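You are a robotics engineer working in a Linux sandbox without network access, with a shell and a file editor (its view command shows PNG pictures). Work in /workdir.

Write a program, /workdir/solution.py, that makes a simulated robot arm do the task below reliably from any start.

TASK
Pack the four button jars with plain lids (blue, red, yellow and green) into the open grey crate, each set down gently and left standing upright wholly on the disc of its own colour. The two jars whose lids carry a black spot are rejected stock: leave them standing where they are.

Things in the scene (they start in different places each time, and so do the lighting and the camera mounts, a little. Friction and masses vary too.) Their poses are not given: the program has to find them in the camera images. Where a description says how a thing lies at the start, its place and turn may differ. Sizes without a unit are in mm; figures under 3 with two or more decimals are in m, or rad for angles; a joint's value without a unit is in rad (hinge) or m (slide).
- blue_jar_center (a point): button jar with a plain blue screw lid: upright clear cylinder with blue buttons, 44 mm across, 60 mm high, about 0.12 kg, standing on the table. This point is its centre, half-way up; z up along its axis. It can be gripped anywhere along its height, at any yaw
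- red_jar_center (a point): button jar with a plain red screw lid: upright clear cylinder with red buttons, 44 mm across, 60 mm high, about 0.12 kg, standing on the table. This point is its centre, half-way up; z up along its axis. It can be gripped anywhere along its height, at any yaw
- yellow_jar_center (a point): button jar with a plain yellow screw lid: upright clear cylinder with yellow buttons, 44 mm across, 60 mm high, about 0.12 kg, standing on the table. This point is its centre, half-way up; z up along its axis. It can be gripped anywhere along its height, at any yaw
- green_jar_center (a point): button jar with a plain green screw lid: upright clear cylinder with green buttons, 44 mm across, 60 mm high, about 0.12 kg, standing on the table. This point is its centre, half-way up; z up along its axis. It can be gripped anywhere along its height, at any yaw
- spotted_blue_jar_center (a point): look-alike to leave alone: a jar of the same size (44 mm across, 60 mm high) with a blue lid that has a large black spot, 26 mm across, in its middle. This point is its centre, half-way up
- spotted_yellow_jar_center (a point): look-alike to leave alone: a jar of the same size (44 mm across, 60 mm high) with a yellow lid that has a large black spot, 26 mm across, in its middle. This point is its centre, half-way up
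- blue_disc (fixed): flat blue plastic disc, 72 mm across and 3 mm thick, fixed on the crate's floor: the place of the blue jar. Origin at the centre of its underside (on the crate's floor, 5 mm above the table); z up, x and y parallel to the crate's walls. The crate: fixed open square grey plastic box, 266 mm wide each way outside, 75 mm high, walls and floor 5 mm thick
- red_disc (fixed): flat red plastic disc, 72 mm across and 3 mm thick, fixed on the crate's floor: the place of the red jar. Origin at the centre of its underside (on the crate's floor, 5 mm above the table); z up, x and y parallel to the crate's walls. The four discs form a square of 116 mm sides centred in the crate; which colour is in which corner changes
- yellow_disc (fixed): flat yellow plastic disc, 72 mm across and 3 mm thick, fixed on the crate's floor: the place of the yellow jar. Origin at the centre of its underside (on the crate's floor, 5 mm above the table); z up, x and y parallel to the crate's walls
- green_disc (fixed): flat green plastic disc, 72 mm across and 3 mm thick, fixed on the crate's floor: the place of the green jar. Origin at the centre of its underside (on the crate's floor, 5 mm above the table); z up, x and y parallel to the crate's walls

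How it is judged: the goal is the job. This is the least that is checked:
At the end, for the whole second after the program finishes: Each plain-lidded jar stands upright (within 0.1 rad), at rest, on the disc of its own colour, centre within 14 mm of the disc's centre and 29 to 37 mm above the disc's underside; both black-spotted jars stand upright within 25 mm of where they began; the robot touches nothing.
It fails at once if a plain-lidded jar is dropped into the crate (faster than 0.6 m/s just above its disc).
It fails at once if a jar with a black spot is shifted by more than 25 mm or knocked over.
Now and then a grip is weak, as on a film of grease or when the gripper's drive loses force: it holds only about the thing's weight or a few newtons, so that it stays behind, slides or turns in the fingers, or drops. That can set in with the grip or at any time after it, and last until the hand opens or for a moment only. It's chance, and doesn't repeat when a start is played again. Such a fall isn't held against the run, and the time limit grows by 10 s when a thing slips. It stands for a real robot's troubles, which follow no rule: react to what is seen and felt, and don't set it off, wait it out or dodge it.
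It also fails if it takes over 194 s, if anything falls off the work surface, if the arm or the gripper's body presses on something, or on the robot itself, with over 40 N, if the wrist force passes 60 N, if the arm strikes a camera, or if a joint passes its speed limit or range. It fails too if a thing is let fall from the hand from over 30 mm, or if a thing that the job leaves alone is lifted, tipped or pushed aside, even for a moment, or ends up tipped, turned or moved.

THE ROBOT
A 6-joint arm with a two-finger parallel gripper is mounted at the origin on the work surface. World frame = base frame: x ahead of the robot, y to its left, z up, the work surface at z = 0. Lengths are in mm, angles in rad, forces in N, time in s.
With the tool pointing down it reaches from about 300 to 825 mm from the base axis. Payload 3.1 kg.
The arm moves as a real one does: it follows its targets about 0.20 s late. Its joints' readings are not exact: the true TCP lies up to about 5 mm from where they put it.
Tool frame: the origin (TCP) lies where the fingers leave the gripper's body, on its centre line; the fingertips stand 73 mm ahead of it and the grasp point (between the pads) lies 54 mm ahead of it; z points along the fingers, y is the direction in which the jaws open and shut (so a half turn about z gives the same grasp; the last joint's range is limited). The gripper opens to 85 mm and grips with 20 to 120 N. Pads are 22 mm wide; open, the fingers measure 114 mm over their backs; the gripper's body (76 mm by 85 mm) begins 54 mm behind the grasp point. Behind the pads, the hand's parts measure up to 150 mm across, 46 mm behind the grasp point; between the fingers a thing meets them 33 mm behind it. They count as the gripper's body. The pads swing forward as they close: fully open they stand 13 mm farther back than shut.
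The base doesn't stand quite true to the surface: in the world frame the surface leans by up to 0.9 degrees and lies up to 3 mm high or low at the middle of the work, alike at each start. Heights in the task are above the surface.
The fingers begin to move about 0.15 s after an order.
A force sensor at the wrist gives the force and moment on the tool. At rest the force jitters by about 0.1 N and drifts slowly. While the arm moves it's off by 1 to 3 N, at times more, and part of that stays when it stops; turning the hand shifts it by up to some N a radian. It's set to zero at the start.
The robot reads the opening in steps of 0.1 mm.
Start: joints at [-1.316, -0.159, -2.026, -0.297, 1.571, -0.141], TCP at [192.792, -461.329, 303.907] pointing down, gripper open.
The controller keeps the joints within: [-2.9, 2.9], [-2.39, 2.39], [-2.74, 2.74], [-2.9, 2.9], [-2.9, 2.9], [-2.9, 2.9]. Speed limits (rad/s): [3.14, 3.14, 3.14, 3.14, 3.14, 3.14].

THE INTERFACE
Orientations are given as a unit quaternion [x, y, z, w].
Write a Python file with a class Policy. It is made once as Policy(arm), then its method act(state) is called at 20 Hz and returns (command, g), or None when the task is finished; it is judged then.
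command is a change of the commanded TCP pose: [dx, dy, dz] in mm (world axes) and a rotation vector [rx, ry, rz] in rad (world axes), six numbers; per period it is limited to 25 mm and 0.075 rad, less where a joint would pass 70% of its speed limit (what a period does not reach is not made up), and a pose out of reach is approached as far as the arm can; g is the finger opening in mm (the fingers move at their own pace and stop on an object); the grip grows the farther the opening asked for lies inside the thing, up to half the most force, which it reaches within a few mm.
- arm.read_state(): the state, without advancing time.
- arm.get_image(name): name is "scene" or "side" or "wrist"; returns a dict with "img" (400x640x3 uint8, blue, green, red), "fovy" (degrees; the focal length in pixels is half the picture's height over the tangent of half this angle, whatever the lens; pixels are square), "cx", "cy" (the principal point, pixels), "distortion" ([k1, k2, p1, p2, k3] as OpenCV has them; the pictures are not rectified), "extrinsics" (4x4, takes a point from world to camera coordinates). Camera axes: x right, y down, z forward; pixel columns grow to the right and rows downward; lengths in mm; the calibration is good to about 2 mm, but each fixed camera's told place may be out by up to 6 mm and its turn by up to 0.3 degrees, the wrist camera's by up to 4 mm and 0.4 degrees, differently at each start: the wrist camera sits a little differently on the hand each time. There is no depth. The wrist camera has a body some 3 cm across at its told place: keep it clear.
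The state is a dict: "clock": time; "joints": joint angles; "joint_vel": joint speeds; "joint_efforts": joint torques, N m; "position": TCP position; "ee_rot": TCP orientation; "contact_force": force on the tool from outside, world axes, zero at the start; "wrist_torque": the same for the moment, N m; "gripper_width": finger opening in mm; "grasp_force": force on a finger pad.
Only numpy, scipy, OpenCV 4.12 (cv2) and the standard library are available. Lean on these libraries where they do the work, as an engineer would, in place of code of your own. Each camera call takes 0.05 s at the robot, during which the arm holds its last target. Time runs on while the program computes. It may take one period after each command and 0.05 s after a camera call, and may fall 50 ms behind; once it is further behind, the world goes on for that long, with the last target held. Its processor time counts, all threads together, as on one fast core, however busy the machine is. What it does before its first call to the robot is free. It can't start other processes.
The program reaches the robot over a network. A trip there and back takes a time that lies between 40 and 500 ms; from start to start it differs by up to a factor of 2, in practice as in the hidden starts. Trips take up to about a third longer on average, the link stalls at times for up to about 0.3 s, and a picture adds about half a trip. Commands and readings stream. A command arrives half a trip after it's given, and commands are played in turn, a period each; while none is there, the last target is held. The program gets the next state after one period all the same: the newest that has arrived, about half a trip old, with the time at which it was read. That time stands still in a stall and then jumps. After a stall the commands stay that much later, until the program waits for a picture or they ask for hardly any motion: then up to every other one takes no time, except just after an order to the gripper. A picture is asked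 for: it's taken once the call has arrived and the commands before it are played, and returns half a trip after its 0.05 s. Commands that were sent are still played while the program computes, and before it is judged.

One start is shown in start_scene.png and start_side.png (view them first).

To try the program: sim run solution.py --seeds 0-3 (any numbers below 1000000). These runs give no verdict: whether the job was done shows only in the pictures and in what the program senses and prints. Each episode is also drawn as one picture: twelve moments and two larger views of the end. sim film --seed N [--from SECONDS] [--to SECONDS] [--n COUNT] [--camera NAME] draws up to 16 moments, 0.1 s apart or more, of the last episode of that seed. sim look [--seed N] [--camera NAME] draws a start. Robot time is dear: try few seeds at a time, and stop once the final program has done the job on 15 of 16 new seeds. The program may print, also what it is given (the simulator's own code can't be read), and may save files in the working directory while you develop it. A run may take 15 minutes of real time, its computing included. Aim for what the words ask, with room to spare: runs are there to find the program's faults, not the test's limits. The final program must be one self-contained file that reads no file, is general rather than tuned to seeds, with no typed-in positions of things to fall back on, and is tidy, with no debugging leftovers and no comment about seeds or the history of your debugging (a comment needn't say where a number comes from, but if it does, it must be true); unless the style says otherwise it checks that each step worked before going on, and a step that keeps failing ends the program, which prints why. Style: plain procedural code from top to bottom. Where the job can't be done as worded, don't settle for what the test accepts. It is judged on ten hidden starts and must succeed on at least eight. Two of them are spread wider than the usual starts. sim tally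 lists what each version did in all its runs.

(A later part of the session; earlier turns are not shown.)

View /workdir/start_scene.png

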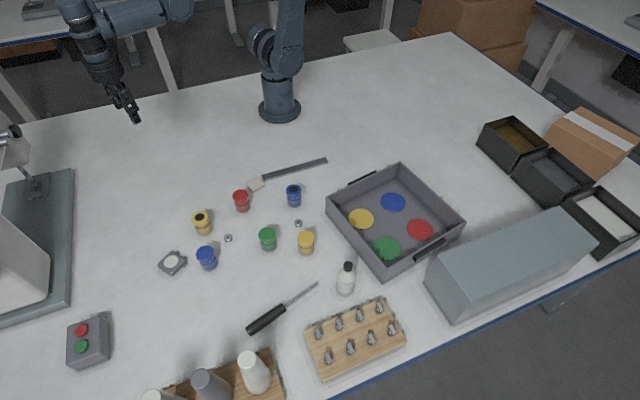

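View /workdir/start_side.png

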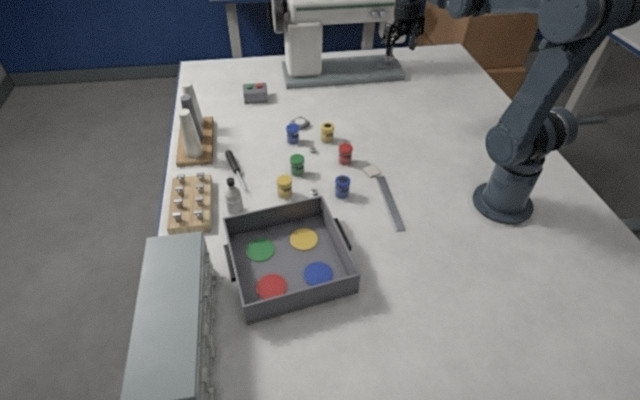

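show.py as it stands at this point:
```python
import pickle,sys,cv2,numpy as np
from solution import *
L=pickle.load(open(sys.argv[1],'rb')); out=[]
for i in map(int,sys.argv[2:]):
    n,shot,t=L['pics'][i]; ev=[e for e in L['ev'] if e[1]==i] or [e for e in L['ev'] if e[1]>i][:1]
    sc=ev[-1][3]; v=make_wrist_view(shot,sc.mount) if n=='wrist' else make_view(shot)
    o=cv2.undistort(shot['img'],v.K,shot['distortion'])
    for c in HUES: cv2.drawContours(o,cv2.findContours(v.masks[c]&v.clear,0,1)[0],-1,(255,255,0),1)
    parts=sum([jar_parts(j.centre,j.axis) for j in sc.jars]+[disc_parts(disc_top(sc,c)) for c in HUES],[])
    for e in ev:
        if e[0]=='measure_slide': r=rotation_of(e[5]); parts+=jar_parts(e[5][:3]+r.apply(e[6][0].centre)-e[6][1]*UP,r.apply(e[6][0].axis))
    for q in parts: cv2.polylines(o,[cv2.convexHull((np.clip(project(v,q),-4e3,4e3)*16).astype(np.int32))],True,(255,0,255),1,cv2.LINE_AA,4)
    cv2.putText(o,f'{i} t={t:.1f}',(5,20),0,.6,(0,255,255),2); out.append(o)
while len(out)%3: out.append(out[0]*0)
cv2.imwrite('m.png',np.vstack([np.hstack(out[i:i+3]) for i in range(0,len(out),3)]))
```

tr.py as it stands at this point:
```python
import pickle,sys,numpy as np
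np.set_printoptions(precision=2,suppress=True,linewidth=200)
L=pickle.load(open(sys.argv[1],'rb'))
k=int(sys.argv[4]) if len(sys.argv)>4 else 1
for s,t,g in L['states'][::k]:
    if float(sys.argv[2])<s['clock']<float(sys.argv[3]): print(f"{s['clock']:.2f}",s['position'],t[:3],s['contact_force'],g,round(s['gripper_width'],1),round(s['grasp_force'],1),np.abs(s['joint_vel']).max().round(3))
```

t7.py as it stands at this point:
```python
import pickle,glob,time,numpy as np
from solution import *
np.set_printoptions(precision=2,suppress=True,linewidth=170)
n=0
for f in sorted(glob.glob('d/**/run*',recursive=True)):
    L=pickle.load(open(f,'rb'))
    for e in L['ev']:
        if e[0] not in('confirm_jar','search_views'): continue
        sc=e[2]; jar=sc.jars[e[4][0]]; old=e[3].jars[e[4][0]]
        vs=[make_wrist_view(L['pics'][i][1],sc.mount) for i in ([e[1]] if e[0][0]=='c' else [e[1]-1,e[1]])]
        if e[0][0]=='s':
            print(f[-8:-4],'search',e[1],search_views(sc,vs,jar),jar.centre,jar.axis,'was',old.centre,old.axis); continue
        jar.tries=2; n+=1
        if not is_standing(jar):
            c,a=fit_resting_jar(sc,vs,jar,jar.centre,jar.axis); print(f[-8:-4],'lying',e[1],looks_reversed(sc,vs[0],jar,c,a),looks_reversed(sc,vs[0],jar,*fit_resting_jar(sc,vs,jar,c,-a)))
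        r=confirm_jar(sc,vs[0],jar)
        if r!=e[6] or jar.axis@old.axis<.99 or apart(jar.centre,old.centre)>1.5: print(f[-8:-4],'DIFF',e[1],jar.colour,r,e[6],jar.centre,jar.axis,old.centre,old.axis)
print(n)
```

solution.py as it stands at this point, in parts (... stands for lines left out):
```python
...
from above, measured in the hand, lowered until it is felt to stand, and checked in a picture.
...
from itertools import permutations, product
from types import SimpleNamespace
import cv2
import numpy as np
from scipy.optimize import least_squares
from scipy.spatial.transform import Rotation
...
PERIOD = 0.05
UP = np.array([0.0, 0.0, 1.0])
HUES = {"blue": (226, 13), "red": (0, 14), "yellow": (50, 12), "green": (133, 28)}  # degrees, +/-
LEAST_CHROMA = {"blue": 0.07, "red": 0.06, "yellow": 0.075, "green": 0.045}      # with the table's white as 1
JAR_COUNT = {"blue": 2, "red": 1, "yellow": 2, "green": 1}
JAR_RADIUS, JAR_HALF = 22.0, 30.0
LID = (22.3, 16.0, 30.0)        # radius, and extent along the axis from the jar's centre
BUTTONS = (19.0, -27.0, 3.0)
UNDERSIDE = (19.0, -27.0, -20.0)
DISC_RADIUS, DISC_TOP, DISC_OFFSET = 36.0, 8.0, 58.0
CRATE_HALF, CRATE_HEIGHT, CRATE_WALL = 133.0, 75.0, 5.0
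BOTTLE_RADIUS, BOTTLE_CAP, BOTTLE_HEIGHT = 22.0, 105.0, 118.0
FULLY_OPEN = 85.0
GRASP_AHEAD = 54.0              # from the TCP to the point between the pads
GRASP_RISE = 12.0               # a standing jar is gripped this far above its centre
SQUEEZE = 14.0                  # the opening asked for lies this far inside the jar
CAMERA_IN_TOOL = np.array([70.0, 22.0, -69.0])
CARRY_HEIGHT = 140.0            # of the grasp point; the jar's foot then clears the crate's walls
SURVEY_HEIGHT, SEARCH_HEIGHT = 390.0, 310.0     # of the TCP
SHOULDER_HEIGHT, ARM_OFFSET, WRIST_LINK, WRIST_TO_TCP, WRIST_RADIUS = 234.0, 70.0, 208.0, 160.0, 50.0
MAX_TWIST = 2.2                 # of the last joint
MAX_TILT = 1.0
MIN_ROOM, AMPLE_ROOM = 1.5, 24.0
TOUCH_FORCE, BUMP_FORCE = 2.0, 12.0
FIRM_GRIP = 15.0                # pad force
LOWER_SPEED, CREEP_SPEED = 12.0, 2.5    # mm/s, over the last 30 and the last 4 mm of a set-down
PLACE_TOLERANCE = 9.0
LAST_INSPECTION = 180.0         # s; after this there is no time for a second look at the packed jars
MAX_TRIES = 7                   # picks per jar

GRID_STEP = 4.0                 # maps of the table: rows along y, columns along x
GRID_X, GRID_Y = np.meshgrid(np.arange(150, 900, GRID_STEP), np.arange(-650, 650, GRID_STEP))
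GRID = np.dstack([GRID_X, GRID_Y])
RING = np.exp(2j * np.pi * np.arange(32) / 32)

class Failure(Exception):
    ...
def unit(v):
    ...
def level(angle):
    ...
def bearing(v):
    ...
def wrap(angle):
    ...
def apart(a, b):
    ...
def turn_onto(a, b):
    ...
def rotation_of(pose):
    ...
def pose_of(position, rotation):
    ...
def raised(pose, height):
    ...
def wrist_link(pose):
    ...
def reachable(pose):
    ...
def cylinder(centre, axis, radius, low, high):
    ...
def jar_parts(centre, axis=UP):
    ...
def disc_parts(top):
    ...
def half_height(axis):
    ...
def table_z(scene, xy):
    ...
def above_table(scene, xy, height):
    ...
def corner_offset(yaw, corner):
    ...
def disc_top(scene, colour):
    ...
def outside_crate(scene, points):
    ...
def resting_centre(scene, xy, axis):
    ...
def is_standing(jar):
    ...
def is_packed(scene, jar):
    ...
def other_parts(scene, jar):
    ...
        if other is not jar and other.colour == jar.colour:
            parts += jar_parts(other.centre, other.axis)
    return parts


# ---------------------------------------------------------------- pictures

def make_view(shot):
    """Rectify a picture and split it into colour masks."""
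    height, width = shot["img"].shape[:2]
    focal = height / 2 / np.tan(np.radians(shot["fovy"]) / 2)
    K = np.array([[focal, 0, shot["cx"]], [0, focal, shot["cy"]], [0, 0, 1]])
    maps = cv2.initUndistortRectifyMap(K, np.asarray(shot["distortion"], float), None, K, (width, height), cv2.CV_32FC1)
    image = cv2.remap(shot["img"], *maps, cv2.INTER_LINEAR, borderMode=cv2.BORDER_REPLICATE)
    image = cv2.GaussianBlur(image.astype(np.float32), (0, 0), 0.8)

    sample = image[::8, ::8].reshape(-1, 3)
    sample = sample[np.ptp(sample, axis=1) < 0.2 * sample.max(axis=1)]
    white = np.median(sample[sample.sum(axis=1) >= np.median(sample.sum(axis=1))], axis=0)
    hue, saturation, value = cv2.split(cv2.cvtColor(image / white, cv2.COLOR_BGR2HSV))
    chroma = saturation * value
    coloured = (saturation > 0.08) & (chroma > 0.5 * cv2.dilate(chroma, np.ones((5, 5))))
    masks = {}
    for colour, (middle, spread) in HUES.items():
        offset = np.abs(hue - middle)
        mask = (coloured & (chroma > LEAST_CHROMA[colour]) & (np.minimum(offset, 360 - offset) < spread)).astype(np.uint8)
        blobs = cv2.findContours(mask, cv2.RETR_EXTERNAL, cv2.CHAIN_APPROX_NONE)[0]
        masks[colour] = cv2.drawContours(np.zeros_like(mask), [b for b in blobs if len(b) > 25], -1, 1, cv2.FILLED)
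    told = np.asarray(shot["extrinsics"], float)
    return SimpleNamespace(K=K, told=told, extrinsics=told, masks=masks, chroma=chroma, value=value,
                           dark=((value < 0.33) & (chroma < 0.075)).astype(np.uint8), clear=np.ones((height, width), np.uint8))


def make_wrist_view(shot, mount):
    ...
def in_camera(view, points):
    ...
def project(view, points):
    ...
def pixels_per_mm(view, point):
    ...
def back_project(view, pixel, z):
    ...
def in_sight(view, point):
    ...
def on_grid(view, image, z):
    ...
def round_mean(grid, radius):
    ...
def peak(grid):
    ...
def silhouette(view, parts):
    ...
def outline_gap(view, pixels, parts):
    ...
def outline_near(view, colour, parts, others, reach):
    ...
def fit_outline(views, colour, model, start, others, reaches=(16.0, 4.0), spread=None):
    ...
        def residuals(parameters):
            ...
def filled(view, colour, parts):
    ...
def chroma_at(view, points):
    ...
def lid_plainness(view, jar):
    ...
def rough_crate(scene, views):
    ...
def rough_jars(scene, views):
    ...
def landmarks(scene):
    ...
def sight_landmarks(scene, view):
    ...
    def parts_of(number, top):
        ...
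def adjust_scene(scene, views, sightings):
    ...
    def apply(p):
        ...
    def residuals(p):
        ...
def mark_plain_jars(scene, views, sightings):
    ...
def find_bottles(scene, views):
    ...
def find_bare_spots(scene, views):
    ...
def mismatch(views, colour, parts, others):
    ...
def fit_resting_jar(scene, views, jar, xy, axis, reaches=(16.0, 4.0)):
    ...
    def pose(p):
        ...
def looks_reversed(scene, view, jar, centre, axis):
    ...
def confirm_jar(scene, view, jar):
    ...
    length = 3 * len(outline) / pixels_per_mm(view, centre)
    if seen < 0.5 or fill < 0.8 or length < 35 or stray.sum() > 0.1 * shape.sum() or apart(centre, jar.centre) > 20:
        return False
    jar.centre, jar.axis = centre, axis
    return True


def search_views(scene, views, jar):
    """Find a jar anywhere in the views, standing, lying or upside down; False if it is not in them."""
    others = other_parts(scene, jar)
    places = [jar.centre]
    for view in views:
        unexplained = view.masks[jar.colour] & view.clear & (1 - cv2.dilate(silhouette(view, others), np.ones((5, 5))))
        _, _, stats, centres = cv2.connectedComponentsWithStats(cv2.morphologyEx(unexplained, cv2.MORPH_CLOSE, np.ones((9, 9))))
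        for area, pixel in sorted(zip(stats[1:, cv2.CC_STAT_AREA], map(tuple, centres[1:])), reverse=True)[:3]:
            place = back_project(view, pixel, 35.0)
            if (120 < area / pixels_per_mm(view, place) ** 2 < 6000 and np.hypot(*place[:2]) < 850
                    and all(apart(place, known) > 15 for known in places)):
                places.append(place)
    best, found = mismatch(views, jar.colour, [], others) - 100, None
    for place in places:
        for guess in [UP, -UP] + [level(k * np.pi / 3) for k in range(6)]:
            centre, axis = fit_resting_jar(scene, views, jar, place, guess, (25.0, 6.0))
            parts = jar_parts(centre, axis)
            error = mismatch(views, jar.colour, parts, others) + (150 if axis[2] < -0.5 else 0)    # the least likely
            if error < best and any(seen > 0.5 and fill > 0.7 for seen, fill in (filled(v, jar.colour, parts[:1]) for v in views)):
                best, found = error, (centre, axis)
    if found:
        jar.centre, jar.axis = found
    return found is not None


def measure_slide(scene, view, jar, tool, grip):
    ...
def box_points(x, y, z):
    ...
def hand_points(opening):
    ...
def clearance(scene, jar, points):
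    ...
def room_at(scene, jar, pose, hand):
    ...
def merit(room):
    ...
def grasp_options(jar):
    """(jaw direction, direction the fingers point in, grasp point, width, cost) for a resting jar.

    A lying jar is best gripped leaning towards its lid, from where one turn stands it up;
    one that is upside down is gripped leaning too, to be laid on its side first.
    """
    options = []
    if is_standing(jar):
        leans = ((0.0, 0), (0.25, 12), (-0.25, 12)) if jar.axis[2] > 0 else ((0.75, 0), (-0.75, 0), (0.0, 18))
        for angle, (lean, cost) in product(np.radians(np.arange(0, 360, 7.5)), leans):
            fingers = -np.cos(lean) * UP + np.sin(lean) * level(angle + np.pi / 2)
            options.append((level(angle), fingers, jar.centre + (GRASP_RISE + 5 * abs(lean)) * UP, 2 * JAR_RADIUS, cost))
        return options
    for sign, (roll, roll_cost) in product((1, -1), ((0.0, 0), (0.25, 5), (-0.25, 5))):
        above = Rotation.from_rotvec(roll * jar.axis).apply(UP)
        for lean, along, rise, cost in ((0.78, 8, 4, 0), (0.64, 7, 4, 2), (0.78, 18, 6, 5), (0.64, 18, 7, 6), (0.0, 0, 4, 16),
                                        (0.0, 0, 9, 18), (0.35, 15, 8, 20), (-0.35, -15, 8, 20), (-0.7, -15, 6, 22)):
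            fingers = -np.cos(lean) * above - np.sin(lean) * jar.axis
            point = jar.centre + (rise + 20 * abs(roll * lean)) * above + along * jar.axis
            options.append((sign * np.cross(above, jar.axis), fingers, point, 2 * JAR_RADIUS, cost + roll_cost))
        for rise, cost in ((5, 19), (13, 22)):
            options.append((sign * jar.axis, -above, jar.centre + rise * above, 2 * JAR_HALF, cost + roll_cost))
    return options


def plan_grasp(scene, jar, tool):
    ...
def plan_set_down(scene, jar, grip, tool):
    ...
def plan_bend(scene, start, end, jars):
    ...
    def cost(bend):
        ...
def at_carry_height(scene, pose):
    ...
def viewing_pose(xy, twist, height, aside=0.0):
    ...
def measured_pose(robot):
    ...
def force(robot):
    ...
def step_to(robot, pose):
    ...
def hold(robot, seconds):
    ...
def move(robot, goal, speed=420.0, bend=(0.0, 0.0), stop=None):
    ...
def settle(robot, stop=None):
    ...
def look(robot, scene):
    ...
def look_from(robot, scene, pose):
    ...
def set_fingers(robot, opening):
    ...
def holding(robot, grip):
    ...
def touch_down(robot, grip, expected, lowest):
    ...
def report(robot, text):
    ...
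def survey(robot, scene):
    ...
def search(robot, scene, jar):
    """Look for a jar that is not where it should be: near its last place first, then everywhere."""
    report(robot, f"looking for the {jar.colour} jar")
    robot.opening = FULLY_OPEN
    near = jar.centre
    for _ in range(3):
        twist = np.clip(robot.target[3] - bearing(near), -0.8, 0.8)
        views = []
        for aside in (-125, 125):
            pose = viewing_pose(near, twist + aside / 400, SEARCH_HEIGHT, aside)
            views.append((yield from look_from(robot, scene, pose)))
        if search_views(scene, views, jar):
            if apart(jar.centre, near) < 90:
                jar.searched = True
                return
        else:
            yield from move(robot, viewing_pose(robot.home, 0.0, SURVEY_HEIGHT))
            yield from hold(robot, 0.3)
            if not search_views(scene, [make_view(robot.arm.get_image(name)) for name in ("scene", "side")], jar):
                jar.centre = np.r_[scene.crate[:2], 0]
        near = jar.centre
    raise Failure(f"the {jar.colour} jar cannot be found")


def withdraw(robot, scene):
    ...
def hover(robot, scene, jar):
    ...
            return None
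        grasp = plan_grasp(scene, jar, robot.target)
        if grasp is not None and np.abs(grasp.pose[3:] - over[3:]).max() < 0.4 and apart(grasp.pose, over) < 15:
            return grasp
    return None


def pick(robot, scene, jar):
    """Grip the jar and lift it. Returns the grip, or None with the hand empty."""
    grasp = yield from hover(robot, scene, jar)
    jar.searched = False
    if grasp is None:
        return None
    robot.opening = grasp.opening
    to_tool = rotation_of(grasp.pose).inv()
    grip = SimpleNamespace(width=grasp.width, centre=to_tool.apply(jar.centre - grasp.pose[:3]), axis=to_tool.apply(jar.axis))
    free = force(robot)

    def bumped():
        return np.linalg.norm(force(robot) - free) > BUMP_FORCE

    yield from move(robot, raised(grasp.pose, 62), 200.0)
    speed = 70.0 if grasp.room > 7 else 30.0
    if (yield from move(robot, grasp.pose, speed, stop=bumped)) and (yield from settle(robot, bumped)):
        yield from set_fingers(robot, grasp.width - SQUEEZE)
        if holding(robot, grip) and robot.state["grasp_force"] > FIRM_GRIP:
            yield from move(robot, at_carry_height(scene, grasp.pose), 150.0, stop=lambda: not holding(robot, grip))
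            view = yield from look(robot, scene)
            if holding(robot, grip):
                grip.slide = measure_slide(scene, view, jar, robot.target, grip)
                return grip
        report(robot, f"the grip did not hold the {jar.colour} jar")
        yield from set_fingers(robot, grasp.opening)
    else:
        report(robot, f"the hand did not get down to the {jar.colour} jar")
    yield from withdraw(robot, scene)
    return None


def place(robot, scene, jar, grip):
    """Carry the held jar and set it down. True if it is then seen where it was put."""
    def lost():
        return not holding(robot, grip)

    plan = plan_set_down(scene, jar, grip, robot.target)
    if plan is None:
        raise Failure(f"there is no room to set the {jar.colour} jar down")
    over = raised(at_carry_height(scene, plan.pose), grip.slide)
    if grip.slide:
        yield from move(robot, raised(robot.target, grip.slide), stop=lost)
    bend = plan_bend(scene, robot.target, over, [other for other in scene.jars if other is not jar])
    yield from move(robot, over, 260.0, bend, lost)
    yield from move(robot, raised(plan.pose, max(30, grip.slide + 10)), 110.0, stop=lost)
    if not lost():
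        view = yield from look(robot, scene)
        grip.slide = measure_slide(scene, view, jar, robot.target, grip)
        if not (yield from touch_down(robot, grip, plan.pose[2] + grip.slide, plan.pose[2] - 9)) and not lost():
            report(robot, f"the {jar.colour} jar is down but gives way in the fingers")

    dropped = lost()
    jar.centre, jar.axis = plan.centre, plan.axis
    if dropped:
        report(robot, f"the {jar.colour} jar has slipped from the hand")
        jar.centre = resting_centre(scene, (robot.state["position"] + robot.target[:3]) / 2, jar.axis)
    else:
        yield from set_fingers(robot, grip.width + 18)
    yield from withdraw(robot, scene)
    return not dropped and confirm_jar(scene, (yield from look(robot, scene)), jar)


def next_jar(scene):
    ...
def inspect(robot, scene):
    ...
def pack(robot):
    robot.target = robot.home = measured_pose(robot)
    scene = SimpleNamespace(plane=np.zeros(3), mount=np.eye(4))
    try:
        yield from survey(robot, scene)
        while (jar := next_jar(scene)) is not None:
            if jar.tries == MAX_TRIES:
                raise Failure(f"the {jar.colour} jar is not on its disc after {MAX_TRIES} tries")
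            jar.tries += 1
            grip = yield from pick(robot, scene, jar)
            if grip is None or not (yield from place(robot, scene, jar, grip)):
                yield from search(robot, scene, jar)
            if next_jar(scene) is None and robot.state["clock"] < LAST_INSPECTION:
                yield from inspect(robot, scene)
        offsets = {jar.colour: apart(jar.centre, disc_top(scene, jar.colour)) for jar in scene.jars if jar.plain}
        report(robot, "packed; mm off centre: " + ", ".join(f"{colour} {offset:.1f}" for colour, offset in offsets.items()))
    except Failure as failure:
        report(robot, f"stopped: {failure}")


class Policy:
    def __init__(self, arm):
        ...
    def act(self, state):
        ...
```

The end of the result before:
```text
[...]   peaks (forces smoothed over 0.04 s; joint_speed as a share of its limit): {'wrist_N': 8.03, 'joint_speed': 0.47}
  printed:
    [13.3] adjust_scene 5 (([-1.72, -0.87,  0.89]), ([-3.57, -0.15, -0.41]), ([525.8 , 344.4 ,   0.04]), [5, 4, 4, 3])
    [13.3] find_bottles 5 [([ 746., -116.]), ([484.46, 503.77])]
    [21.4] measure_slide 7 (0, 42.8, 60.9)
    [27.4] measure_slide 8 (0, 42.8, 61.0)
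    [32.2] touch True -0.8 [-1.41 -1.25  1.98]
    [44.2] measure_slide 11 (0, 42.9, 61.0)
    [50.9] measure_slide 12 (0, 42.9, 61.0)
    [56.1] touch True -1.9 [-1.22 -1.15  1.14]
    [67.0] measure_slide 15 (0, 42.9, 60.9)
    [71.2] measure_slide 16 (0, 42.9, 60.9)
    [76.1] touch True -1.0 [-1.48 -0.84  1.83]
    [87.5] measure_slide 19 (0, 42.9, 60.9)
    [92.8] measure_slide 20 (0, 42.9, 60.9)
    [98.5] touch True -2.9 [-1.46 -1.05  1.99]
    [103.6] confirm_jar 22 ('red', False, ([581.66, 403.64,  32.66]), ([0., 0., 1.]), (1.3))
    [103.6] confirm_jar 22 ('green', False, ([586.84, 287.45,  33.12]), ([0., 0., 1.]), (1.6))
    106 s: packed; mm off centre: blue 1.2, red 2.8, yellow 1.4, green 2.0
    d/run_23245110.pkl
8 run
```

```bash
cd /workdir; python3 show.py d/run_23178726.pkl 32 33 34; cp m.png a.png; python3 show.py d/run_23137246.pkl 21 22 23; cp m.png b.png; python3 show.py d/run_23224511.pkl 9 10 11; python3 -c "
import cv2,numpy as np
cv2.imwrite('m.png',np.vstack([cv2.imread(f) for f in('a.png','b.png','m.png')]))
import pickle
from solution import *
o=[]
for f,i in (('23178726',32),('23137246',21),('23224511',9)):
    p=pickle.load(open(f'd/run_{f}.pkl','rb'))['pics'][i][1]; v=make_view(p)
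    o.append(np.vstack([cv2.resize(p['img'][110:290,190:400],None,fx=3,fy=3),cv2.resize(cv2.cvtColor(np.clip(v.chroma*400,0,255).astype(np.uint8),cv2.COLOR_GRAY2BGR)[110:290,190:400],None,fx=3,fy=3)]))
cv2.imwrite('m2.png',np.hstack(o))
"; python3 tr.py d/run_23178726.pkl 96 100 2;python3 tr.py d/run_23178726.pkl 110.5 114 2
```

View /workdir/m.png

View /workdir/m2.png

```text
96.02 [ 614.52 -291.82  160.8 ] [ 614.31 -291.62  138.21] [ 1.15 -1.67 -0.57] 68.0 68.0 0.0 0.14
96.12 [ 614.62 -291.76  157.44] [ 614.31 -291.62  131.66] [ 1.04 -2.13 -0.32] 68.0 68.0 0.0 0.085
96.22 [ 614.63 -291.72  154.78] [ 614.31 -291.62  124.76] [ 1.24 -2.3  -0.33] 68.0 68.0 0.0 0.076
96.32 [ 614.59 -291.67  151.42] [ 614.31 -291.62  117.86] [ 1.43 -1.7  -0.02] 68.0 68.0 0.0 0.093
96.42 [ 614.52 -291.62  146.58] [ 614.31 -291.62  111.31] [ 1.87 -1.84 -0.08] 68.0 68.0 0.0 0.116
96.52 [ 614.47 -291.6   141.59] [ 614.31 -291.62  105.43] [ 1.3  -1.41 -0.15] 68.0 68.0 0.0 0.133
96.62 [ 614.44 -291.57  135.44] [ 614.31 -291.62  100.52] [ 1.03 -1.35 -0.26] 68.0 68.0 0.0 0.147
96.72 [ 614.42 -291.57  128.27] [ 614.31 -291.62   96.83] [ 1.07 -1.75  0.12] 68.0 68.0 0.0 0.155
96.82 [ 614.41 -291.56  122.05] [ 614.31 -291.62   94.54] [ 0.94 -1.85 -0.18] 68.0 68.0 0.0 0.154
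96.91 [ 614.39 -291.55  115.96] [ 614.31 -291.62   93.76] [ 1.51 -1.83 -0.39] 68.0 68.0 0.0 0.146
97.02 [ 614.37 -291.53  109.27] [ 614.31 -291.62   93.76] [ 0.9  -1.83 -0.12] 68.0 68.0 0.0 0.132
97.12 [ 614.27 -291.47  103.79] [ 614.31 -291.62   93.76] [ 1.43 -1.92 -0.48] 68.0 68.0 0.0 0.112
97.21 [ 614.15 -291.39   99.66] [ 614.31 -291.62   93.76] [ 1.13 -1.7  -0.23] 68.0 68.0 0.0 0.088
97.32 [ 614.01 -291.31   96.13] [ 614.31 -291.62   93.76] [ 1.29 -1.9  -0.21] 68.0 68.0 0.0 0.056
97.42 [ 613.95 -291.26   94.29] [ 614.31 -291.62   93.76] [ 1.24 -1.96 -0.13] 30.0 68.0 0.0 0.024
97.53 [ 613.95 -291.24   93.67] [ 614.31 -291.62   93.76] [ 1.03 -1.94 -0.27] 30.0 68.0 0.0 0.01
97.61 [ 613.95 -291.24   93.45] [ 614.31 -291.62   93.76] [ 1.04 -1.96 -0.21] 30.0 68.0 0.0 0.005
97.72 [ 613.94 -291.25   93.33] [ 614.31 -291.62   93.76] [ 1.27 -1.95 -0.22] 30.0 68.0 0.0 0.001
97.81 [ 613.93 -291.25   93.27] [ 614.31 -291.62   93.76] [ 1.08 -1.92 -0.16] 30.0 68.0 0.0 0.002
97.91 [ 613.94 -291.24   93.24] [ 614.31 -291.62   93.76] [ 1.19 -1.96 -0.29] 30.0 65.5 0.0 0.002
98.00 [ 613.92 -291.23   93.18] [ 614.31 -291.62   93.76] [ 1.05 -1.87 -0.2 ] 30.0 52.5 0.0 0.001
98.11 [ 614.06 -291.34   93.52] [ 614.31 -291.62   93.76] [-0.04 -4.07  2.77] 30.0 42.8 61.6 0.111
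98.22 [ 614.07 -291.34   93.55] [ 614.31 -291.62   93.76] [ 0.94 -2.15  1.35] 30.0 42.8 61.2 0.002
98.33 [ 614.05 -291.34   93.53] [ 614.31 -291.62   94.3 ] [ 1.3  -1.84 -0.11] 30.0 43.0 46.8 0.024
98.42 [ 614.   -291.27   93.32] [ 614.31 -291.62   98.55] [ 1.16 -2.02 -0.5 ] 30.0 43.9 3.2 0.002
98.50 [ 614.   -291.29   93.36] [ 614.31 -291.62  106.68] [ 1.17 -1.92 -0.37] 30.0 43.9 2.5 0.001
98.62 [ 613.99 -291.29   93.35] [ 614.31 -291.62  117.97] [ 1.08 -1.8  -0.36] 30.0 43.9 2.5 0.001
98.72 [ 614.   -291.28   93.37] [ 614.31 -291.62  131.4 ] [ 1.04 -1.75 -0.42] 30.0 43.9 2.5 0.001
98.82 [ 614.28 -291.44   93.75] [ 614.31 -291.62  145.79] [ 1.11 -1.66 -0.48] 30.0 43.9 2.5 0.007
98.92 [ 614.04 -291.36   93.65] [ 614.31 -291.62  159.86] [ 1.05 -2.12 -0.96] 30.0 43.9 2.5 0.123
98.99 [ 613.87 -291.2    96.47] [ 614.31 -291.62  172.36] [ 1.58 -1.67 -1.28] 30.0 43.9 2.3 0.164
99.06 [ 614.19 -291.38  102.66] [ 614.31 -291.62  182.18] [ 0.95 -1.89 -0.86] 30.0 43.9 1.9 0.225
99.21 [ 614.44 -291.56  120.71] [ 614.31 -291.62  188.44] [ 1.2  -2.82 -0.72] 30.0 43.8 2.4 0.293
99.32 [ 614.33 -291.48  135.4 ] [ 614.31 -291.62  190.05] [ 1.57 -1.93 -1.51] 30.0 36.5 0.0 0.316
99.36 [ 614.4  -291.53  141.39] [ 614.31 -291.62  190.05] [ 1.43 -1.68 -1.16] 30.0 30.8 0.0 0.321
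99.51 [ 614.5  -291.62  161.78] [ 614.31 -291.62  190.05] [ 1.39 -1.93 -0.2 ] 30.0 30.0 0.0 0.298
99.62 [ 614.52 -291.62  174.99] [ 614.31 -291.62  190.05] [ 1.48 -1.86 -0.4 ] 30.0 30.0 0.0 0.239
99.69 [ 614.53 -291.62  180.82] [ 614.31 -291.62  190.05] [ 1.19 -1.78 -0.14] 30.0 30.0 0.0 0.186
99.78 [ 614.49 -291.63  186.12] [ 614.31 -291.62  190.05] [ 1.41 -1.74 -0.21] 30.0 30.0 0.0 0.103
110.58 [ 614.67 -292.5   100.88] [ 614.65 -292.7    93.76] [ 1.77 -1.9  -0.35] 68.0 68.0 0.0 0.094
110.71 [ 614.57 -292.43   96.41] [ 614.65 -292.7    93.76] [ 1.69 -1.93 -0.26] 68.0 68.0 0.0 0.055
110.80 [ 614.54 -292.41   94.8 ] [ 614.65 -292.7    93.76] [ 1.52 -2.02 -0.36] 30.0 68.0 0.0 0.026
110.88 [ 614.53 -292.41   94.18] [ 614.65 -292.7    93.76] [ 1.61 -1.94 -0.01] 30.0 68.0 0.0 0.015
110.98 [ 614.54 -292.42   93.82] [ 614.65 -292.7    93.76] [ 1.66 -1.93 -0.2 ] 30.0 68.0 0.0 0.005
111.09 [ 614.55 -292.41   93.69] [ 614.65 -292.7    93.76] [ 1.6  -1.96 -0.12] 30.0 68.0 0.0 0.002
111.21 [ 614.54 -292.41   93.6 ] [ 614.65 -292.7    93.76] [ 1.61 -2.11 -0.23] 30.0 68.0 0.0 0.001
111.28 [ 614.53 -292.41   93.58] [ 614.65 -292.7    93.76] [ 1.62 -2.06 -0.2 ] 30.0 68.0 0.0 0.002
111.38 [ 614.53 -292.39   93.55] [ 614.65 -292.7    93.76] [ 1.48 -2.03 -0.21] 30.0 55.0 0.0 0.001
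111.50 [ 614.75 -292.54   94.09] [ 614.65 -292.7    93.76] [ 2.72 -0.4   0.53] 30.0 42.8 60.8 0.014
111.60 [ 614.68 -292.51   93.91] [ 614.65 -292.7    93.76] [ 1.44 -2.12  1.18] 30.0 42.8 61.1 0.004
111.70 [ 614.69 -292.51   93.92] [ 614.65 -292.7    94.3 ] [ 1.44 -2.23  1.29] 30.0 42.8 61.1 0.0
111.79 [ 614.61 -292.45   93.71] [ 614.65 -292.7    98.55] [ 1.46 -2.08 -0.06] 30.0 43.8 6.0 0.002
111.89 [ 614.62 -292.45   93.72] [ 614.65 -292.7   106.68] [ 1.5  -2.   -0.24] 30.0 43.8 4.0 0.002
111.98 [ 614.61 -292.45   93.71] [ 614.65 -292.7   117.97] [ 1.58 -2.13 -0.17] 30.0 43.8 4.0 0.001
112.10 [ 614.61 -292.47   93.71] [ 614.65 -292.7   131.4 ] [ 1.58 -2.03 -0.22] 30.0 43.8 4.0 0.001
112.21 [ 614.61 -292.46   93.71] [ 614.65 -292.7   145.79] [ 1.59 -2.07 -0.2 ] 30.0 43.8 4.0 0.001
112.30 [ 614.53 -292.41   93.63] [ 614.65 -292.7   159.86] [ 2.19 -2.75 -0.06] 30.0 43.8 3.9 0.083
112.41 [ 614.08 -292.09   97.38] [ 614.65 -292.7   172.36] [ 1.45 -1.86 -0.8 ] 30.0 43.8 3.5 0.18
112.47 [ 614.29 -292.25  103.04] [ 614.65 -292.7   182.18] [ 1.66 -1.45 -1.41] 30.0 43.8 3.0 0.228
112.60 [ 614.33 -292.28  118.88] [ 614.65 -292.7   188.44] [ 1.03 -1.57 -0.65] 30.0 43.7 3.7 0.286
112.70 [ 613.81 -291.91  131.81] [ 614.65 -292.7   190.59] [ 1.66 -1.08 -0.08] 30.0 39.8 0.0 0.313
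112.79 [ 613.7  -291.84  144.29] [ 614.65 -292.7   190.59] [ 1.77 -1.23 -0.76] 30.0 30.2 0.0 0.32
112.91 [ 613.83 -291.92  160.06] [ 614.65 -292.7   190.59] [ 0.99 -1.67 -0.05] 30.0 30.0 0.0 0.298
112.99 [ 614.01 -292.02  170.01] [ 614.65 -292.7   190.59] [ 0.7  -2.52 -0.18] 30.0 30.0 0.0 0.261
113.11 [ 614.41 -292.3   181.22] [ 614.65 -292.7   190.59] [ 0.94 -1.9   0.16] 30.0 30.0 0.0 0.172
113.19 [ 614.54 -292.4   186.03] [ 614.65 -292.7   190.59] [ 1.61 -1.68  0.19] 30.0 30.0 0.0 0.102
113.25 [ 614.54 -292.4   187.78] [ 614.65 -292.7   190.59] [ 1.51 -1.91  0.25] 30.0 30.0 0.0 0.064
113.97 [ 614.7  -292.52  190.55] [ 614.65 -292.7   190.59] [ 1.54 -2.02 -0.44] 68.0 30.0 0.0 0.001
```

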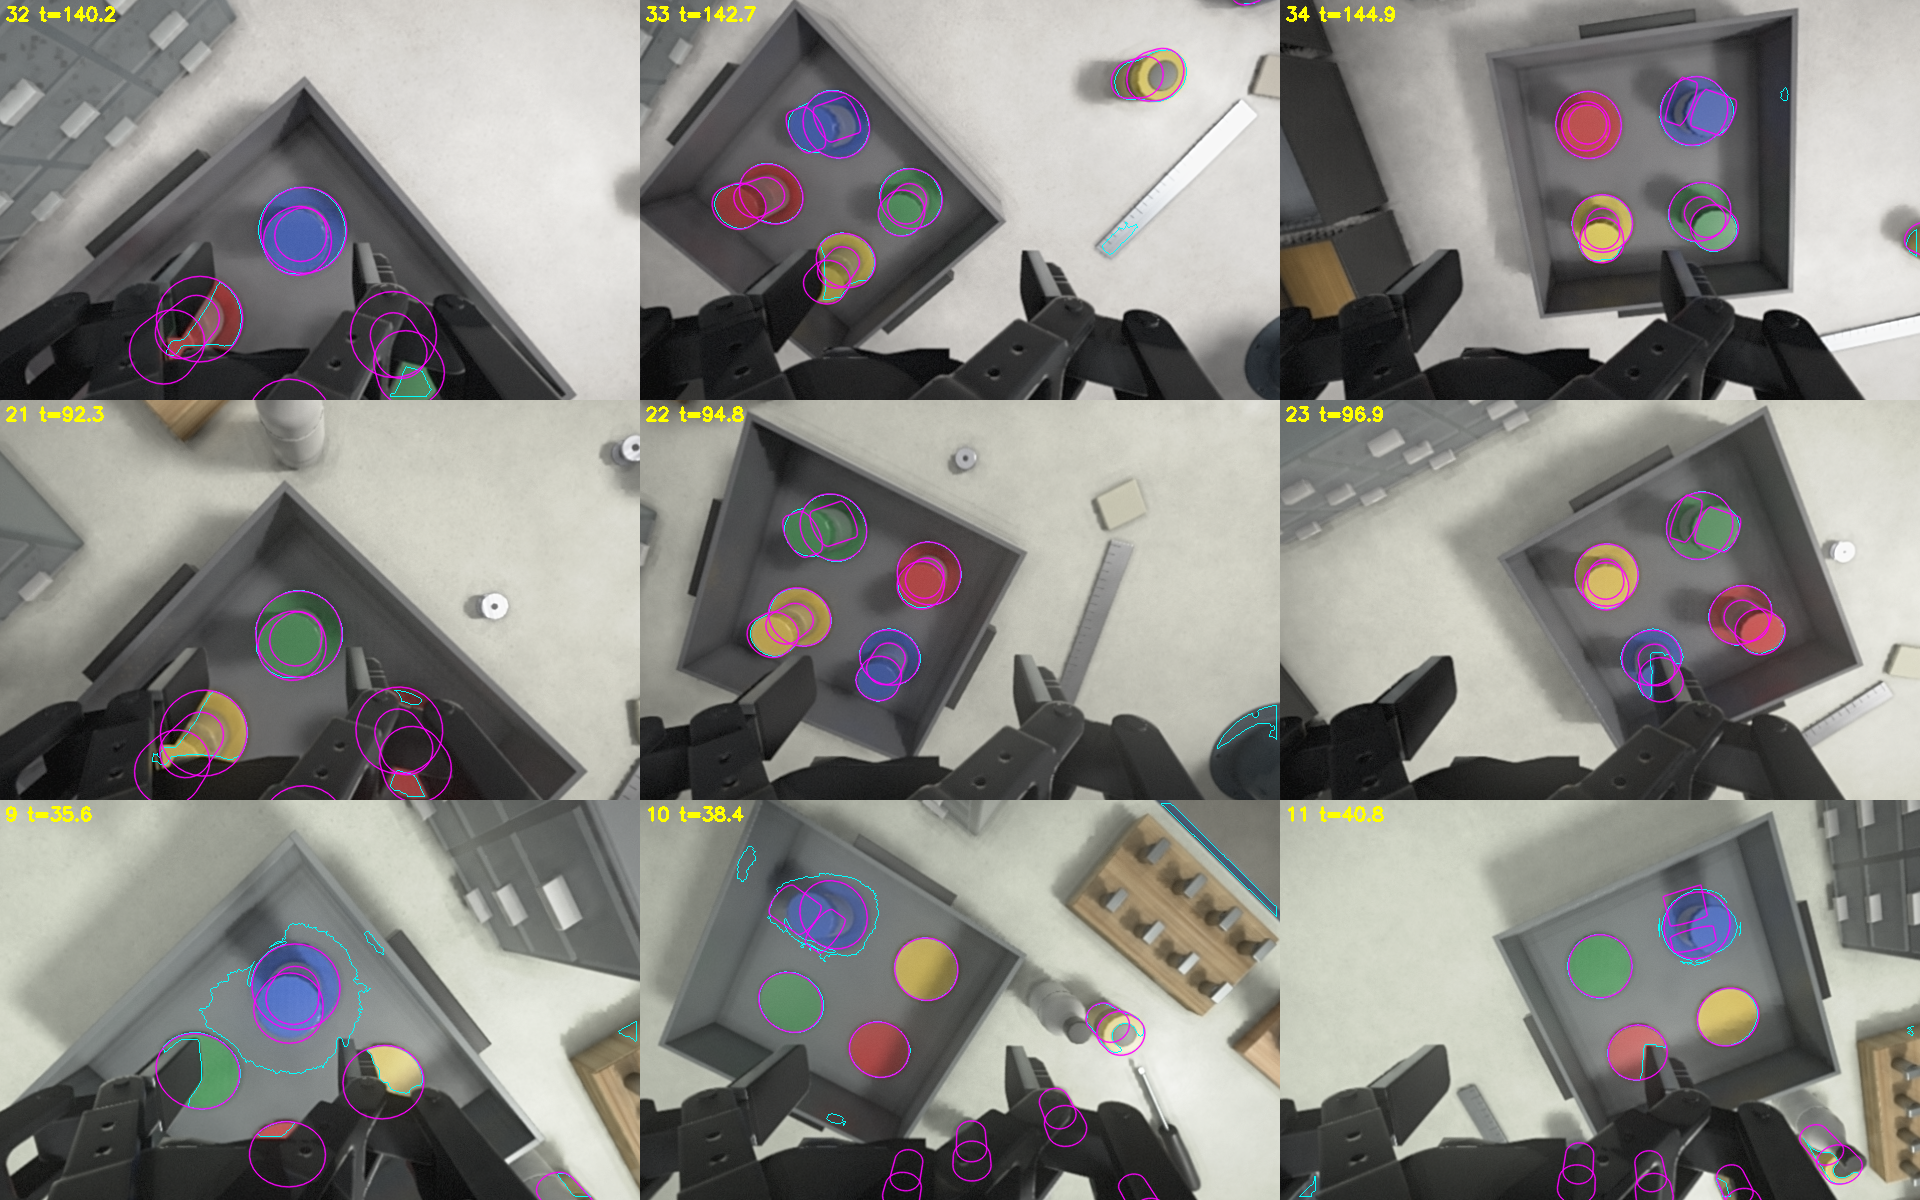

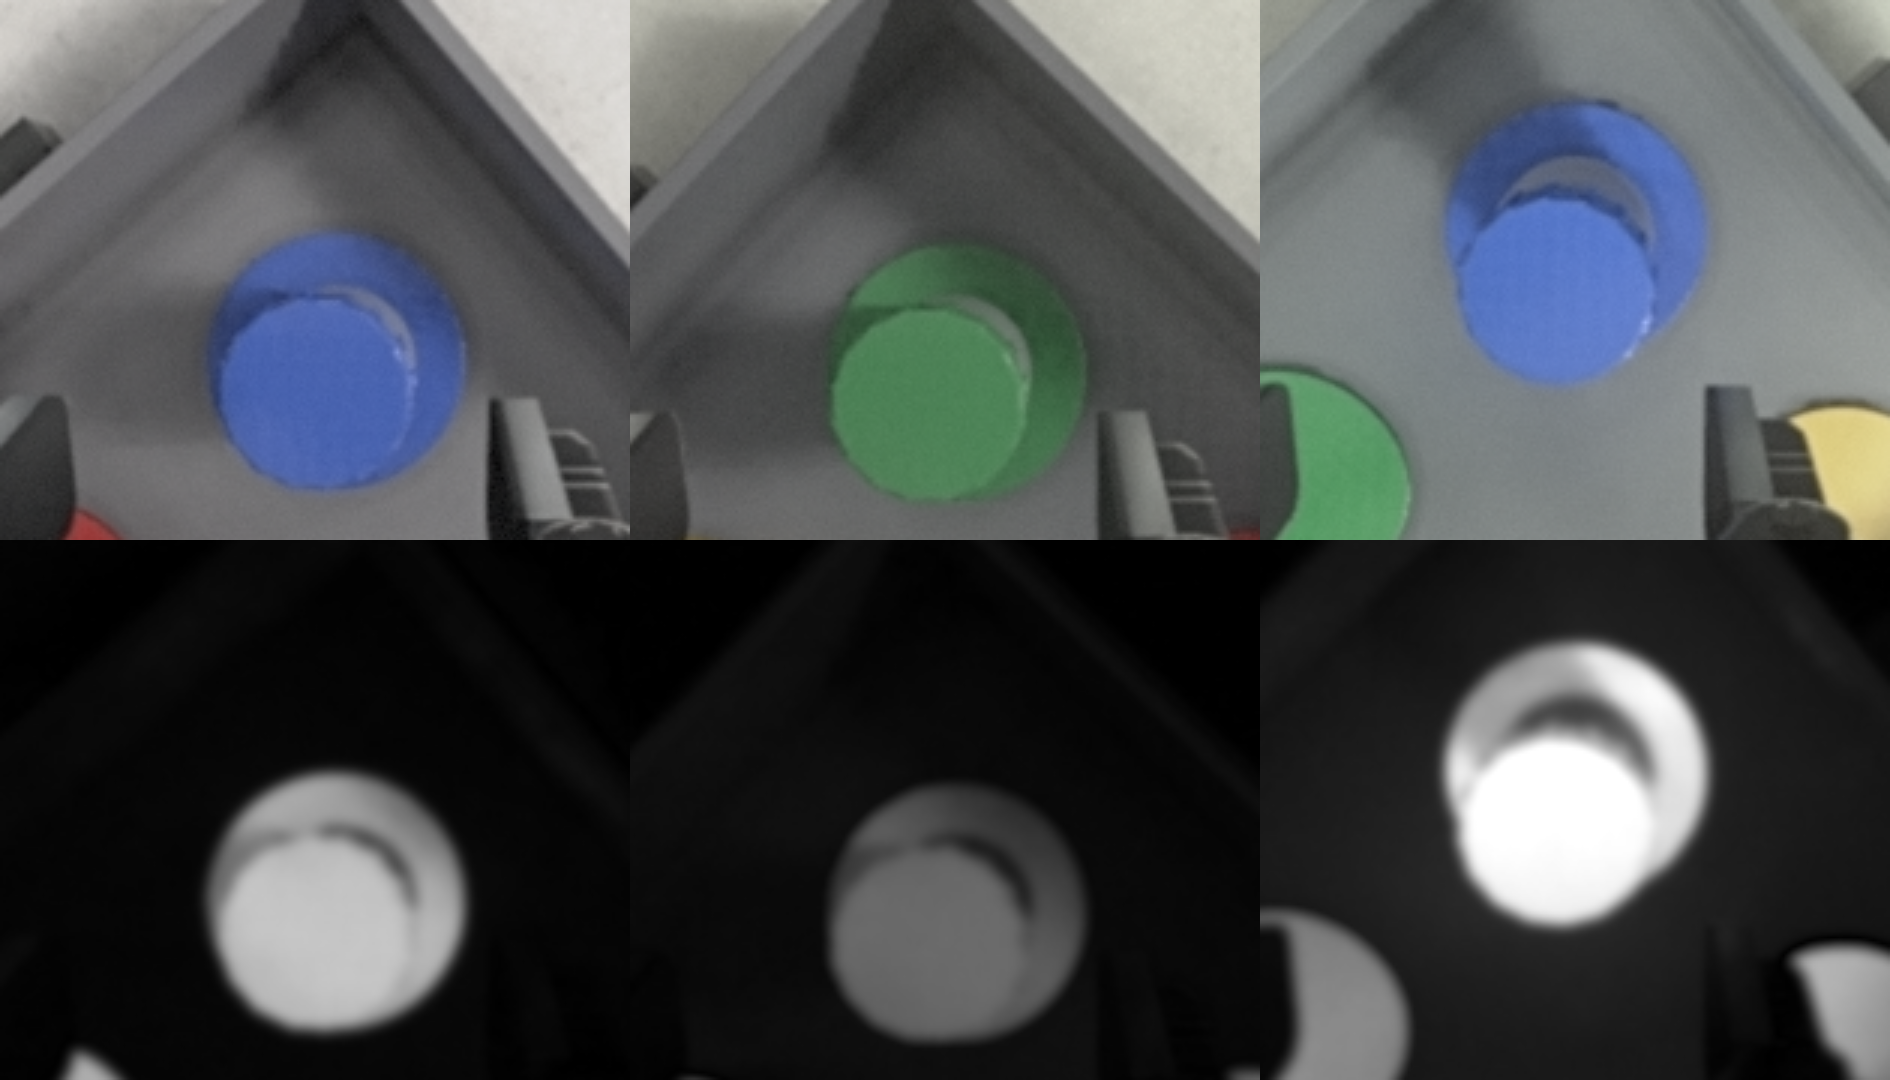

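```bash
cd /workdir; python3 - <<'E'
s=open('solution.py').read()
def cut(a,b,new):
    global s
    i=s.index(a); j=s.index(b,i); s=s[:i]+new+s[j:]
def rep(a,b):
    global s
    assert s.count(a)==1,(a,s.count(a)); s=s.replace(a,b)
rep('''        blobs = cv2.findContours(mask, cv2.RETR_EXTERNAL, cv2.CHAIN_APPROX_NONE)[0]
        masks[colour] =''','''        inside = mask > 0       # light spilled on nearby surfaces is far paler than the thing it comes from
        labels = cv2.connectedComponents(mask)[1][inside]
        mask[inside] = (share_of_top(chroma[inside], labels) > 0.33) | (share_of_top(saturation[inside], labels) > 0.45)
        blobs = cv2.findContours(mask, cv2.RETR_EXTERNAL, cv2.CHAIN_APPROX_NONE)[0]
        masks[colour] =''')
rep("def make_view(shot):",'''def share_of_top(values, labels):
    """Each value as a share of the largest one with the same label."""
    top = np.zeros(labels.max(initial=0) + 1, values.dtype)
    np.maximum.at(top, labels, values)
    return values / top[labels]


def make_view(shot):''')
rep("(0.25, 12), (-0.25, 12))","(0.25, 18), (-0.25, 18))")
rep('''def pick(robot, scene, jar):
    """Grip the jar and lift it. Returns the grip, or None with the hand empty."""
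    grasp = yield from hover(robot, scene, jar)
    jar.searched = False
    if grasp is None:
        return None
''','''def pick(robot, scene, jar):
    """Grip the jar and lift it. Returns the grip, or None with the hand empty."""
    grasp = yield from hover(robot, scene, jar)
    jar.searched = False
    if grasp is None:
        yield from search(robot, scene, jar)
        return None
''')
cut("    if (yield from move(robot, grasp.pose, speed","def place(",'''    if not ((yield from move(robot, grasp.pose, speed, stop=bumped)) and (yield from settle(robot, bumped))):
        report(robot, f"the hand did not get down to the {jar.colour} jar")
        yield from withdraw(robot, scene)
        yield from search(robot, scene, jar)
        return None
    yield from set_fingers(robot, grasp.width - SQUEEZE)
    if holding(robot, grip) and robot.state["grasp_force"] > FIRM_GRIP:
        yield from move(robot, at_carry_height(scene, grasp.pose), 150.0, stop=lambda: not holding(robot, grip))
        view = yield from look(robot, scene)
        if holding(robot, grip):
            grip.slide = measure_slide(scene, view, jar, robot.target, grip)
            return grip
    report(robot, f"the grip did not hold the {jar.colour} jar")
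    yield from set_fingers(robot, grasp.opening)
    yield from withdraw(robot, scene)
    return None


''')
rep("            if grip is None or not (yield","            if grip is not None and not (yield")
rep('''    return not dropped and confirm_jar(''','''    if dropped:
        return False
    if np.hypot(*robot.target[4:]) > 0.1:       # with the hand upright, the camera sees the jar a little from the side
        yield from move(robot, raised(at_carry_height(scene, np.r_[jar.centre, robot.target[3], 0, 0]), 10))
    return confirm_jar(''')
rep("MAX_TRIES = 7 ","MAX_TRIES = 8 ")
open('solution.py','w').write(s)
E
cat > t9.py <<'E'
import pickle,glob,time,numpy as np
from solution import *
np.set_printoptions(precision=2,suppress=True,linewidth=170)
for f in sorted(glob.glob('d/**/run*',recursive=True)):
    L=pickle.load(open(f,'rb'))
    for e in L['ev']:
        if e[0]!='search_views': continue
        sc=e[3]; jar=sc.jars[e[4][0]]
        vs=[make_wrist_view(L['pics'][i][1],sc.mount) for i in [e[1]-1,e[1]]]
        ot=other_parts(sc,jar); r=[]
        for gs in ([UP],[-UP],[level(k*np.pi/3) for k in range(6)]):
            fits=[fit_resting_jar(sc,vs,jar,jar.centre,g,(25.,6.)) for g in gs]
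            r.append(min((round(mismatch(vs,jar.colour,jar_parts(*p),ot)),tuple(p[0][:2].round().tolist())) for p in fits))
        print(f[-8:-4],e[1],jar.colour,round(apart(jar.centre,disc_top(sc,jar.colour))),'none',mismatch(vs,jar.colour,[],ot),r)
E
python3 t9.py; python3 t7.py | grep -v -e lying -e search
```

```text
2583 17 yellow 471 none 4624.0 [(366, (513.0, -340.0)), (1059, (511.0, -343.0)), (2182, (515.0, -341.0))]
6754 9 yellow 355 none 4976.0 [(480, (500.0, -34.0)), (1203, (500.0, -29.0)), (1817, (499.0, -30.0))]
5849 13 red 38 none 988.0 [(95, (545.0, 288.0)), (63, (545.0, 294.0)), (30, (549.0, 297.0))]
5849 15 red 48 none 4600.0 [(4240, (548.0, 310.0)), (2987, (559.0, 307.0)), (742, (547.0, 303.0))]
1476 13 green 150 none 4670.0 [(4468, (591.0, 197.0)), (3671, (592.0, 203.0)), (1709, (592.0, 199.0))]
8723 13 red 70 none 3668.0 [(1637, (572.0, 229.0)), (807, (569.0, 232.0)), (2111, (560.0, 243.0))]
8634 13 yellow 268 none 4218.0 [(3112, (496.0, 77.0)), (2693, (494.0, 76.0)), (778, (501.0, 81.0))]
6985 13 red 139 none 3666.0 [(3607, (556.0, 110.0)), (2848, (554.0, 112.0)), (1698, (560.0, 120.0))]
9146 13 yellow 268 none 4276.0 [(2131, (484.0, -2.0)), (1826, (481.0, -3.0)), (571, (485.0, -2.0))]
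7246 23 green 2 none 1008.0 [(214, (627.0, 19.0)), (399, (631.0, 20.0)), (181, (628.0, 16.0))]
7246 26 green 4 none 1026.0 [(241, (627.0, 18.0)), (408, (629.0, 22.0)), (198, (630.0, 19.0))]
7246 29 green 2 none 1019.0 [(230, (627.0, 19.0)), (421, (631.0, 20.0)), (176, (628.0, 16.0))]
7246 32 green 4 none 1015.0 [(249, (627.0, 20.0)), (382, (627.0, 24.0)), (202, (629.0, 20.0))]
7246 35 green 1 none 1006.0 [(238, (626.0, 20.0)), (367, (630.0, 23.0)), (171, (627.0, 18.0))]
7246 38 green 4 none 1049.0 [(244, (627.0, 19.0)), (394, (626.0, 24.0)), (209, (630.0, 21.0))]
7246 41 green 1 none 1005.0 [(245, (626.0, 20.0)), (375, (630.0, 22.0)), (181, (627.0, 18.0))]
8726 8 yellow 582 none 4373.0 [(304, (470.0, -267.0)), (1138, (476.0, -267.0)), (1488, (475.0, -267.0))]
8726 24 blue 475 none 3989.0 [(615, (627.0, -288.0)), (1129, (629.0, -284.0)), (1765, (629.0, -285.0))]
8726 28 blue 473 none 4078.0 [(670, (627.0, -287.0)), (1179, (628.0, -282.0)), (1909, (629.0, -283.0))]
8726 34 blue 4 none 1516.0 [(855, (640.0, 187.0)), (949, (644.0, 188.0)), (823, (641.0, 185.0))]
8726 37 blue 5 none 2473.0 [(1773, (641.0, 187.0)), (1891, (641.0, 192.0)), (1738, (644.0, 189.0))]
8726 46 blue 373 none 6333.0 [(3068, (340.0, 409.0)), (3493, (341.0, 413.0)), (4038, (342.0, 412.0))]
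4511 11 blue 19 none 2924.0 [(2277, (651.0, 175.0)), (2351, (651.0, 179.0)), (2306, (649.0, 179.0))]
4511 14 blue 29 none 2677.0 [(6331, (599.0, 201.0)), (5723, (595.0, 201.0)), (2581, (635.0, 177.0))]
4511 18 blue 23 none 2445.0 [(1662, (648.0, 175.0)), (1699, (650.0, 179.0)), (1647, (650.0, 181.0))]
4511 21 blue 18 none 2967.0 [(2321, (649.0, 176.0)), (2348, (648.0, 180.0)), (2288, (648.0, 180.0))]
4511 27 blue 22 none 2827.0 [(2012, (642.0, 164.0)), (2075, (640.0, 161.0)), (2037, (641.0, 161.0))]
4511 31 blue 18 none 2732.0 [(2098, (642.0, 163.0)), (2133, (641.0, 159.0)), (2165, (646.0, 165.0))]
4511 34 blue 17 none 1429.0 [(574, (643.0, 163.0)), (704, (640.0, 161.0)), (564, (644.0, 164.0))]
5847 DIFF 23 blue False True [496.51 183.12  35.23] [0. 0. 1.] [497.57 182.67  35.23] [0. 0. 1.]
1476 DIFF 14 green True True [589.7  198.98  25.43] [-0.17  0.99  0.  ] [591.46 199.73  25.42] [-0.14  0.99  0.  ]
1476 DIFF 15 green False True [591.46 199.73  25.42] [-0.14  0.99  0.  ] [590.88 200.19  25.42] [-0.15  0.99  0.  ]
1476 DIFF 18 green False True [566.    22.    18.38] [-0.15  0.99  0.  ] [565.5   19.62  18.4 ] [-0.16  0.99  0.  ]
8723 DIFF 14 red True True [568.08 231.92  35.95] [-0. -0. -1.] [568.29 237.49  35.93] [0. 0. 1.]
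6985 DIFF 14 red True True [548.94 114.94  28.52] [0.14 0.99 0.  ] [549.96 121.04  28.48] [-0.23 -0.97  0.  ]
6985 DIFF 17 red True True [341.51 330.55  20.03] [-0.75  0.66  0.  ] [338.32 335.21  20.01] [ 0.71 -0.7   0.  ]
6985 DIFF 18 red True True [339.81 332.78  20.02] [-0.76  0.65  0.  ] [337.87 333.87  20.02] [ 0.73 -0.68  0.  ]
6985 DIFF 21 red True True [342.93 307.56  28.15] [-0. -0. -1.] [340.08 315.14  28.12] [0. 0. 1.]
6985 DIFF 22 red True True [341.61 309.65  28.14] [-0. -0. -1.] [339.98 314.76  28.12] [0. 0. 1.]
7246 DIFF 13 blue True True [504.38 126.19  38.5 ] [0. 0. 1.] [503.87 123.36  38.52] [0. 0. 1.]
7246 DIFF 24 green True False [629.89  19.34  27.09] [-0.6 -0.8  0. ] [627.94  16.47  27.14] [0.68 0.74 0.  ]
7246 DIFF 30 green False True [628.    15.99  27.14] [0.68 0.73 0.  ] [630.14  19.07  27.08] [-0.58 -0.82  0.  ]
7246 DIFF 36 green True False [629.58  20.86  27.1 ] [-0.63 -0.78  0.  ] [627.07  18.13  27.17] [0.7  0.72 0.  ]
8726 DIFF 38 blue False True [644.19 189.43  27.08] [-0.8  0.6  0. ] [645.33 189.17  27.07] [-0.76  0.65  0.  ]
8726 DIFF 42 blue True True [338.6  415.14  20.37] [ 0.68 -0.73  0.  ] [340.97 415.48  20.35] [ 0.48 -0.87  0.  ]
8726 DIFF 43 blue False True [340.97 415.48  20.35] [ 0.48 -0.87  0.  ] [334.68 417.25  20.39] [-0.49  0.87  0.  ]
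4511 DIFF 9 blue True False [650.74 176.82  35.03] [0. 0. 1.] [649.03 174.99  35.04] [0. 0. 1.]
4511 DIFF 22 blue True False [648.12 178.3   35.07] [0. 0. 1.] [635.04 187.04  35.28] [0. 0. 1.]
4511 DIFF 25 blue True False [643.01 165.64  35.09] [0. 0. 1.] [649.03 174.99  35.04] [0. 0. 1.]
4511 DIFF 28 blue False True [638.27 155.87  27.12] [-0.64  0.77  0.  ] [636.85 163.93  27.17] [ 0.81 -0.59  0.  ]
4511 DIFF 29 blue True False [648.7  179.44  27.06] [ 0.89 -0.46  0.  ] [636.85 163.93  27.17] [ 0.81 -0.59  0.  ]
4511 DIFF 32 blue True False [644.53 159.78  27.05] [-1.    0.09  0.  ] [647.58 156.97  27.  ] [0.85 0.53 0.  ]
301
```

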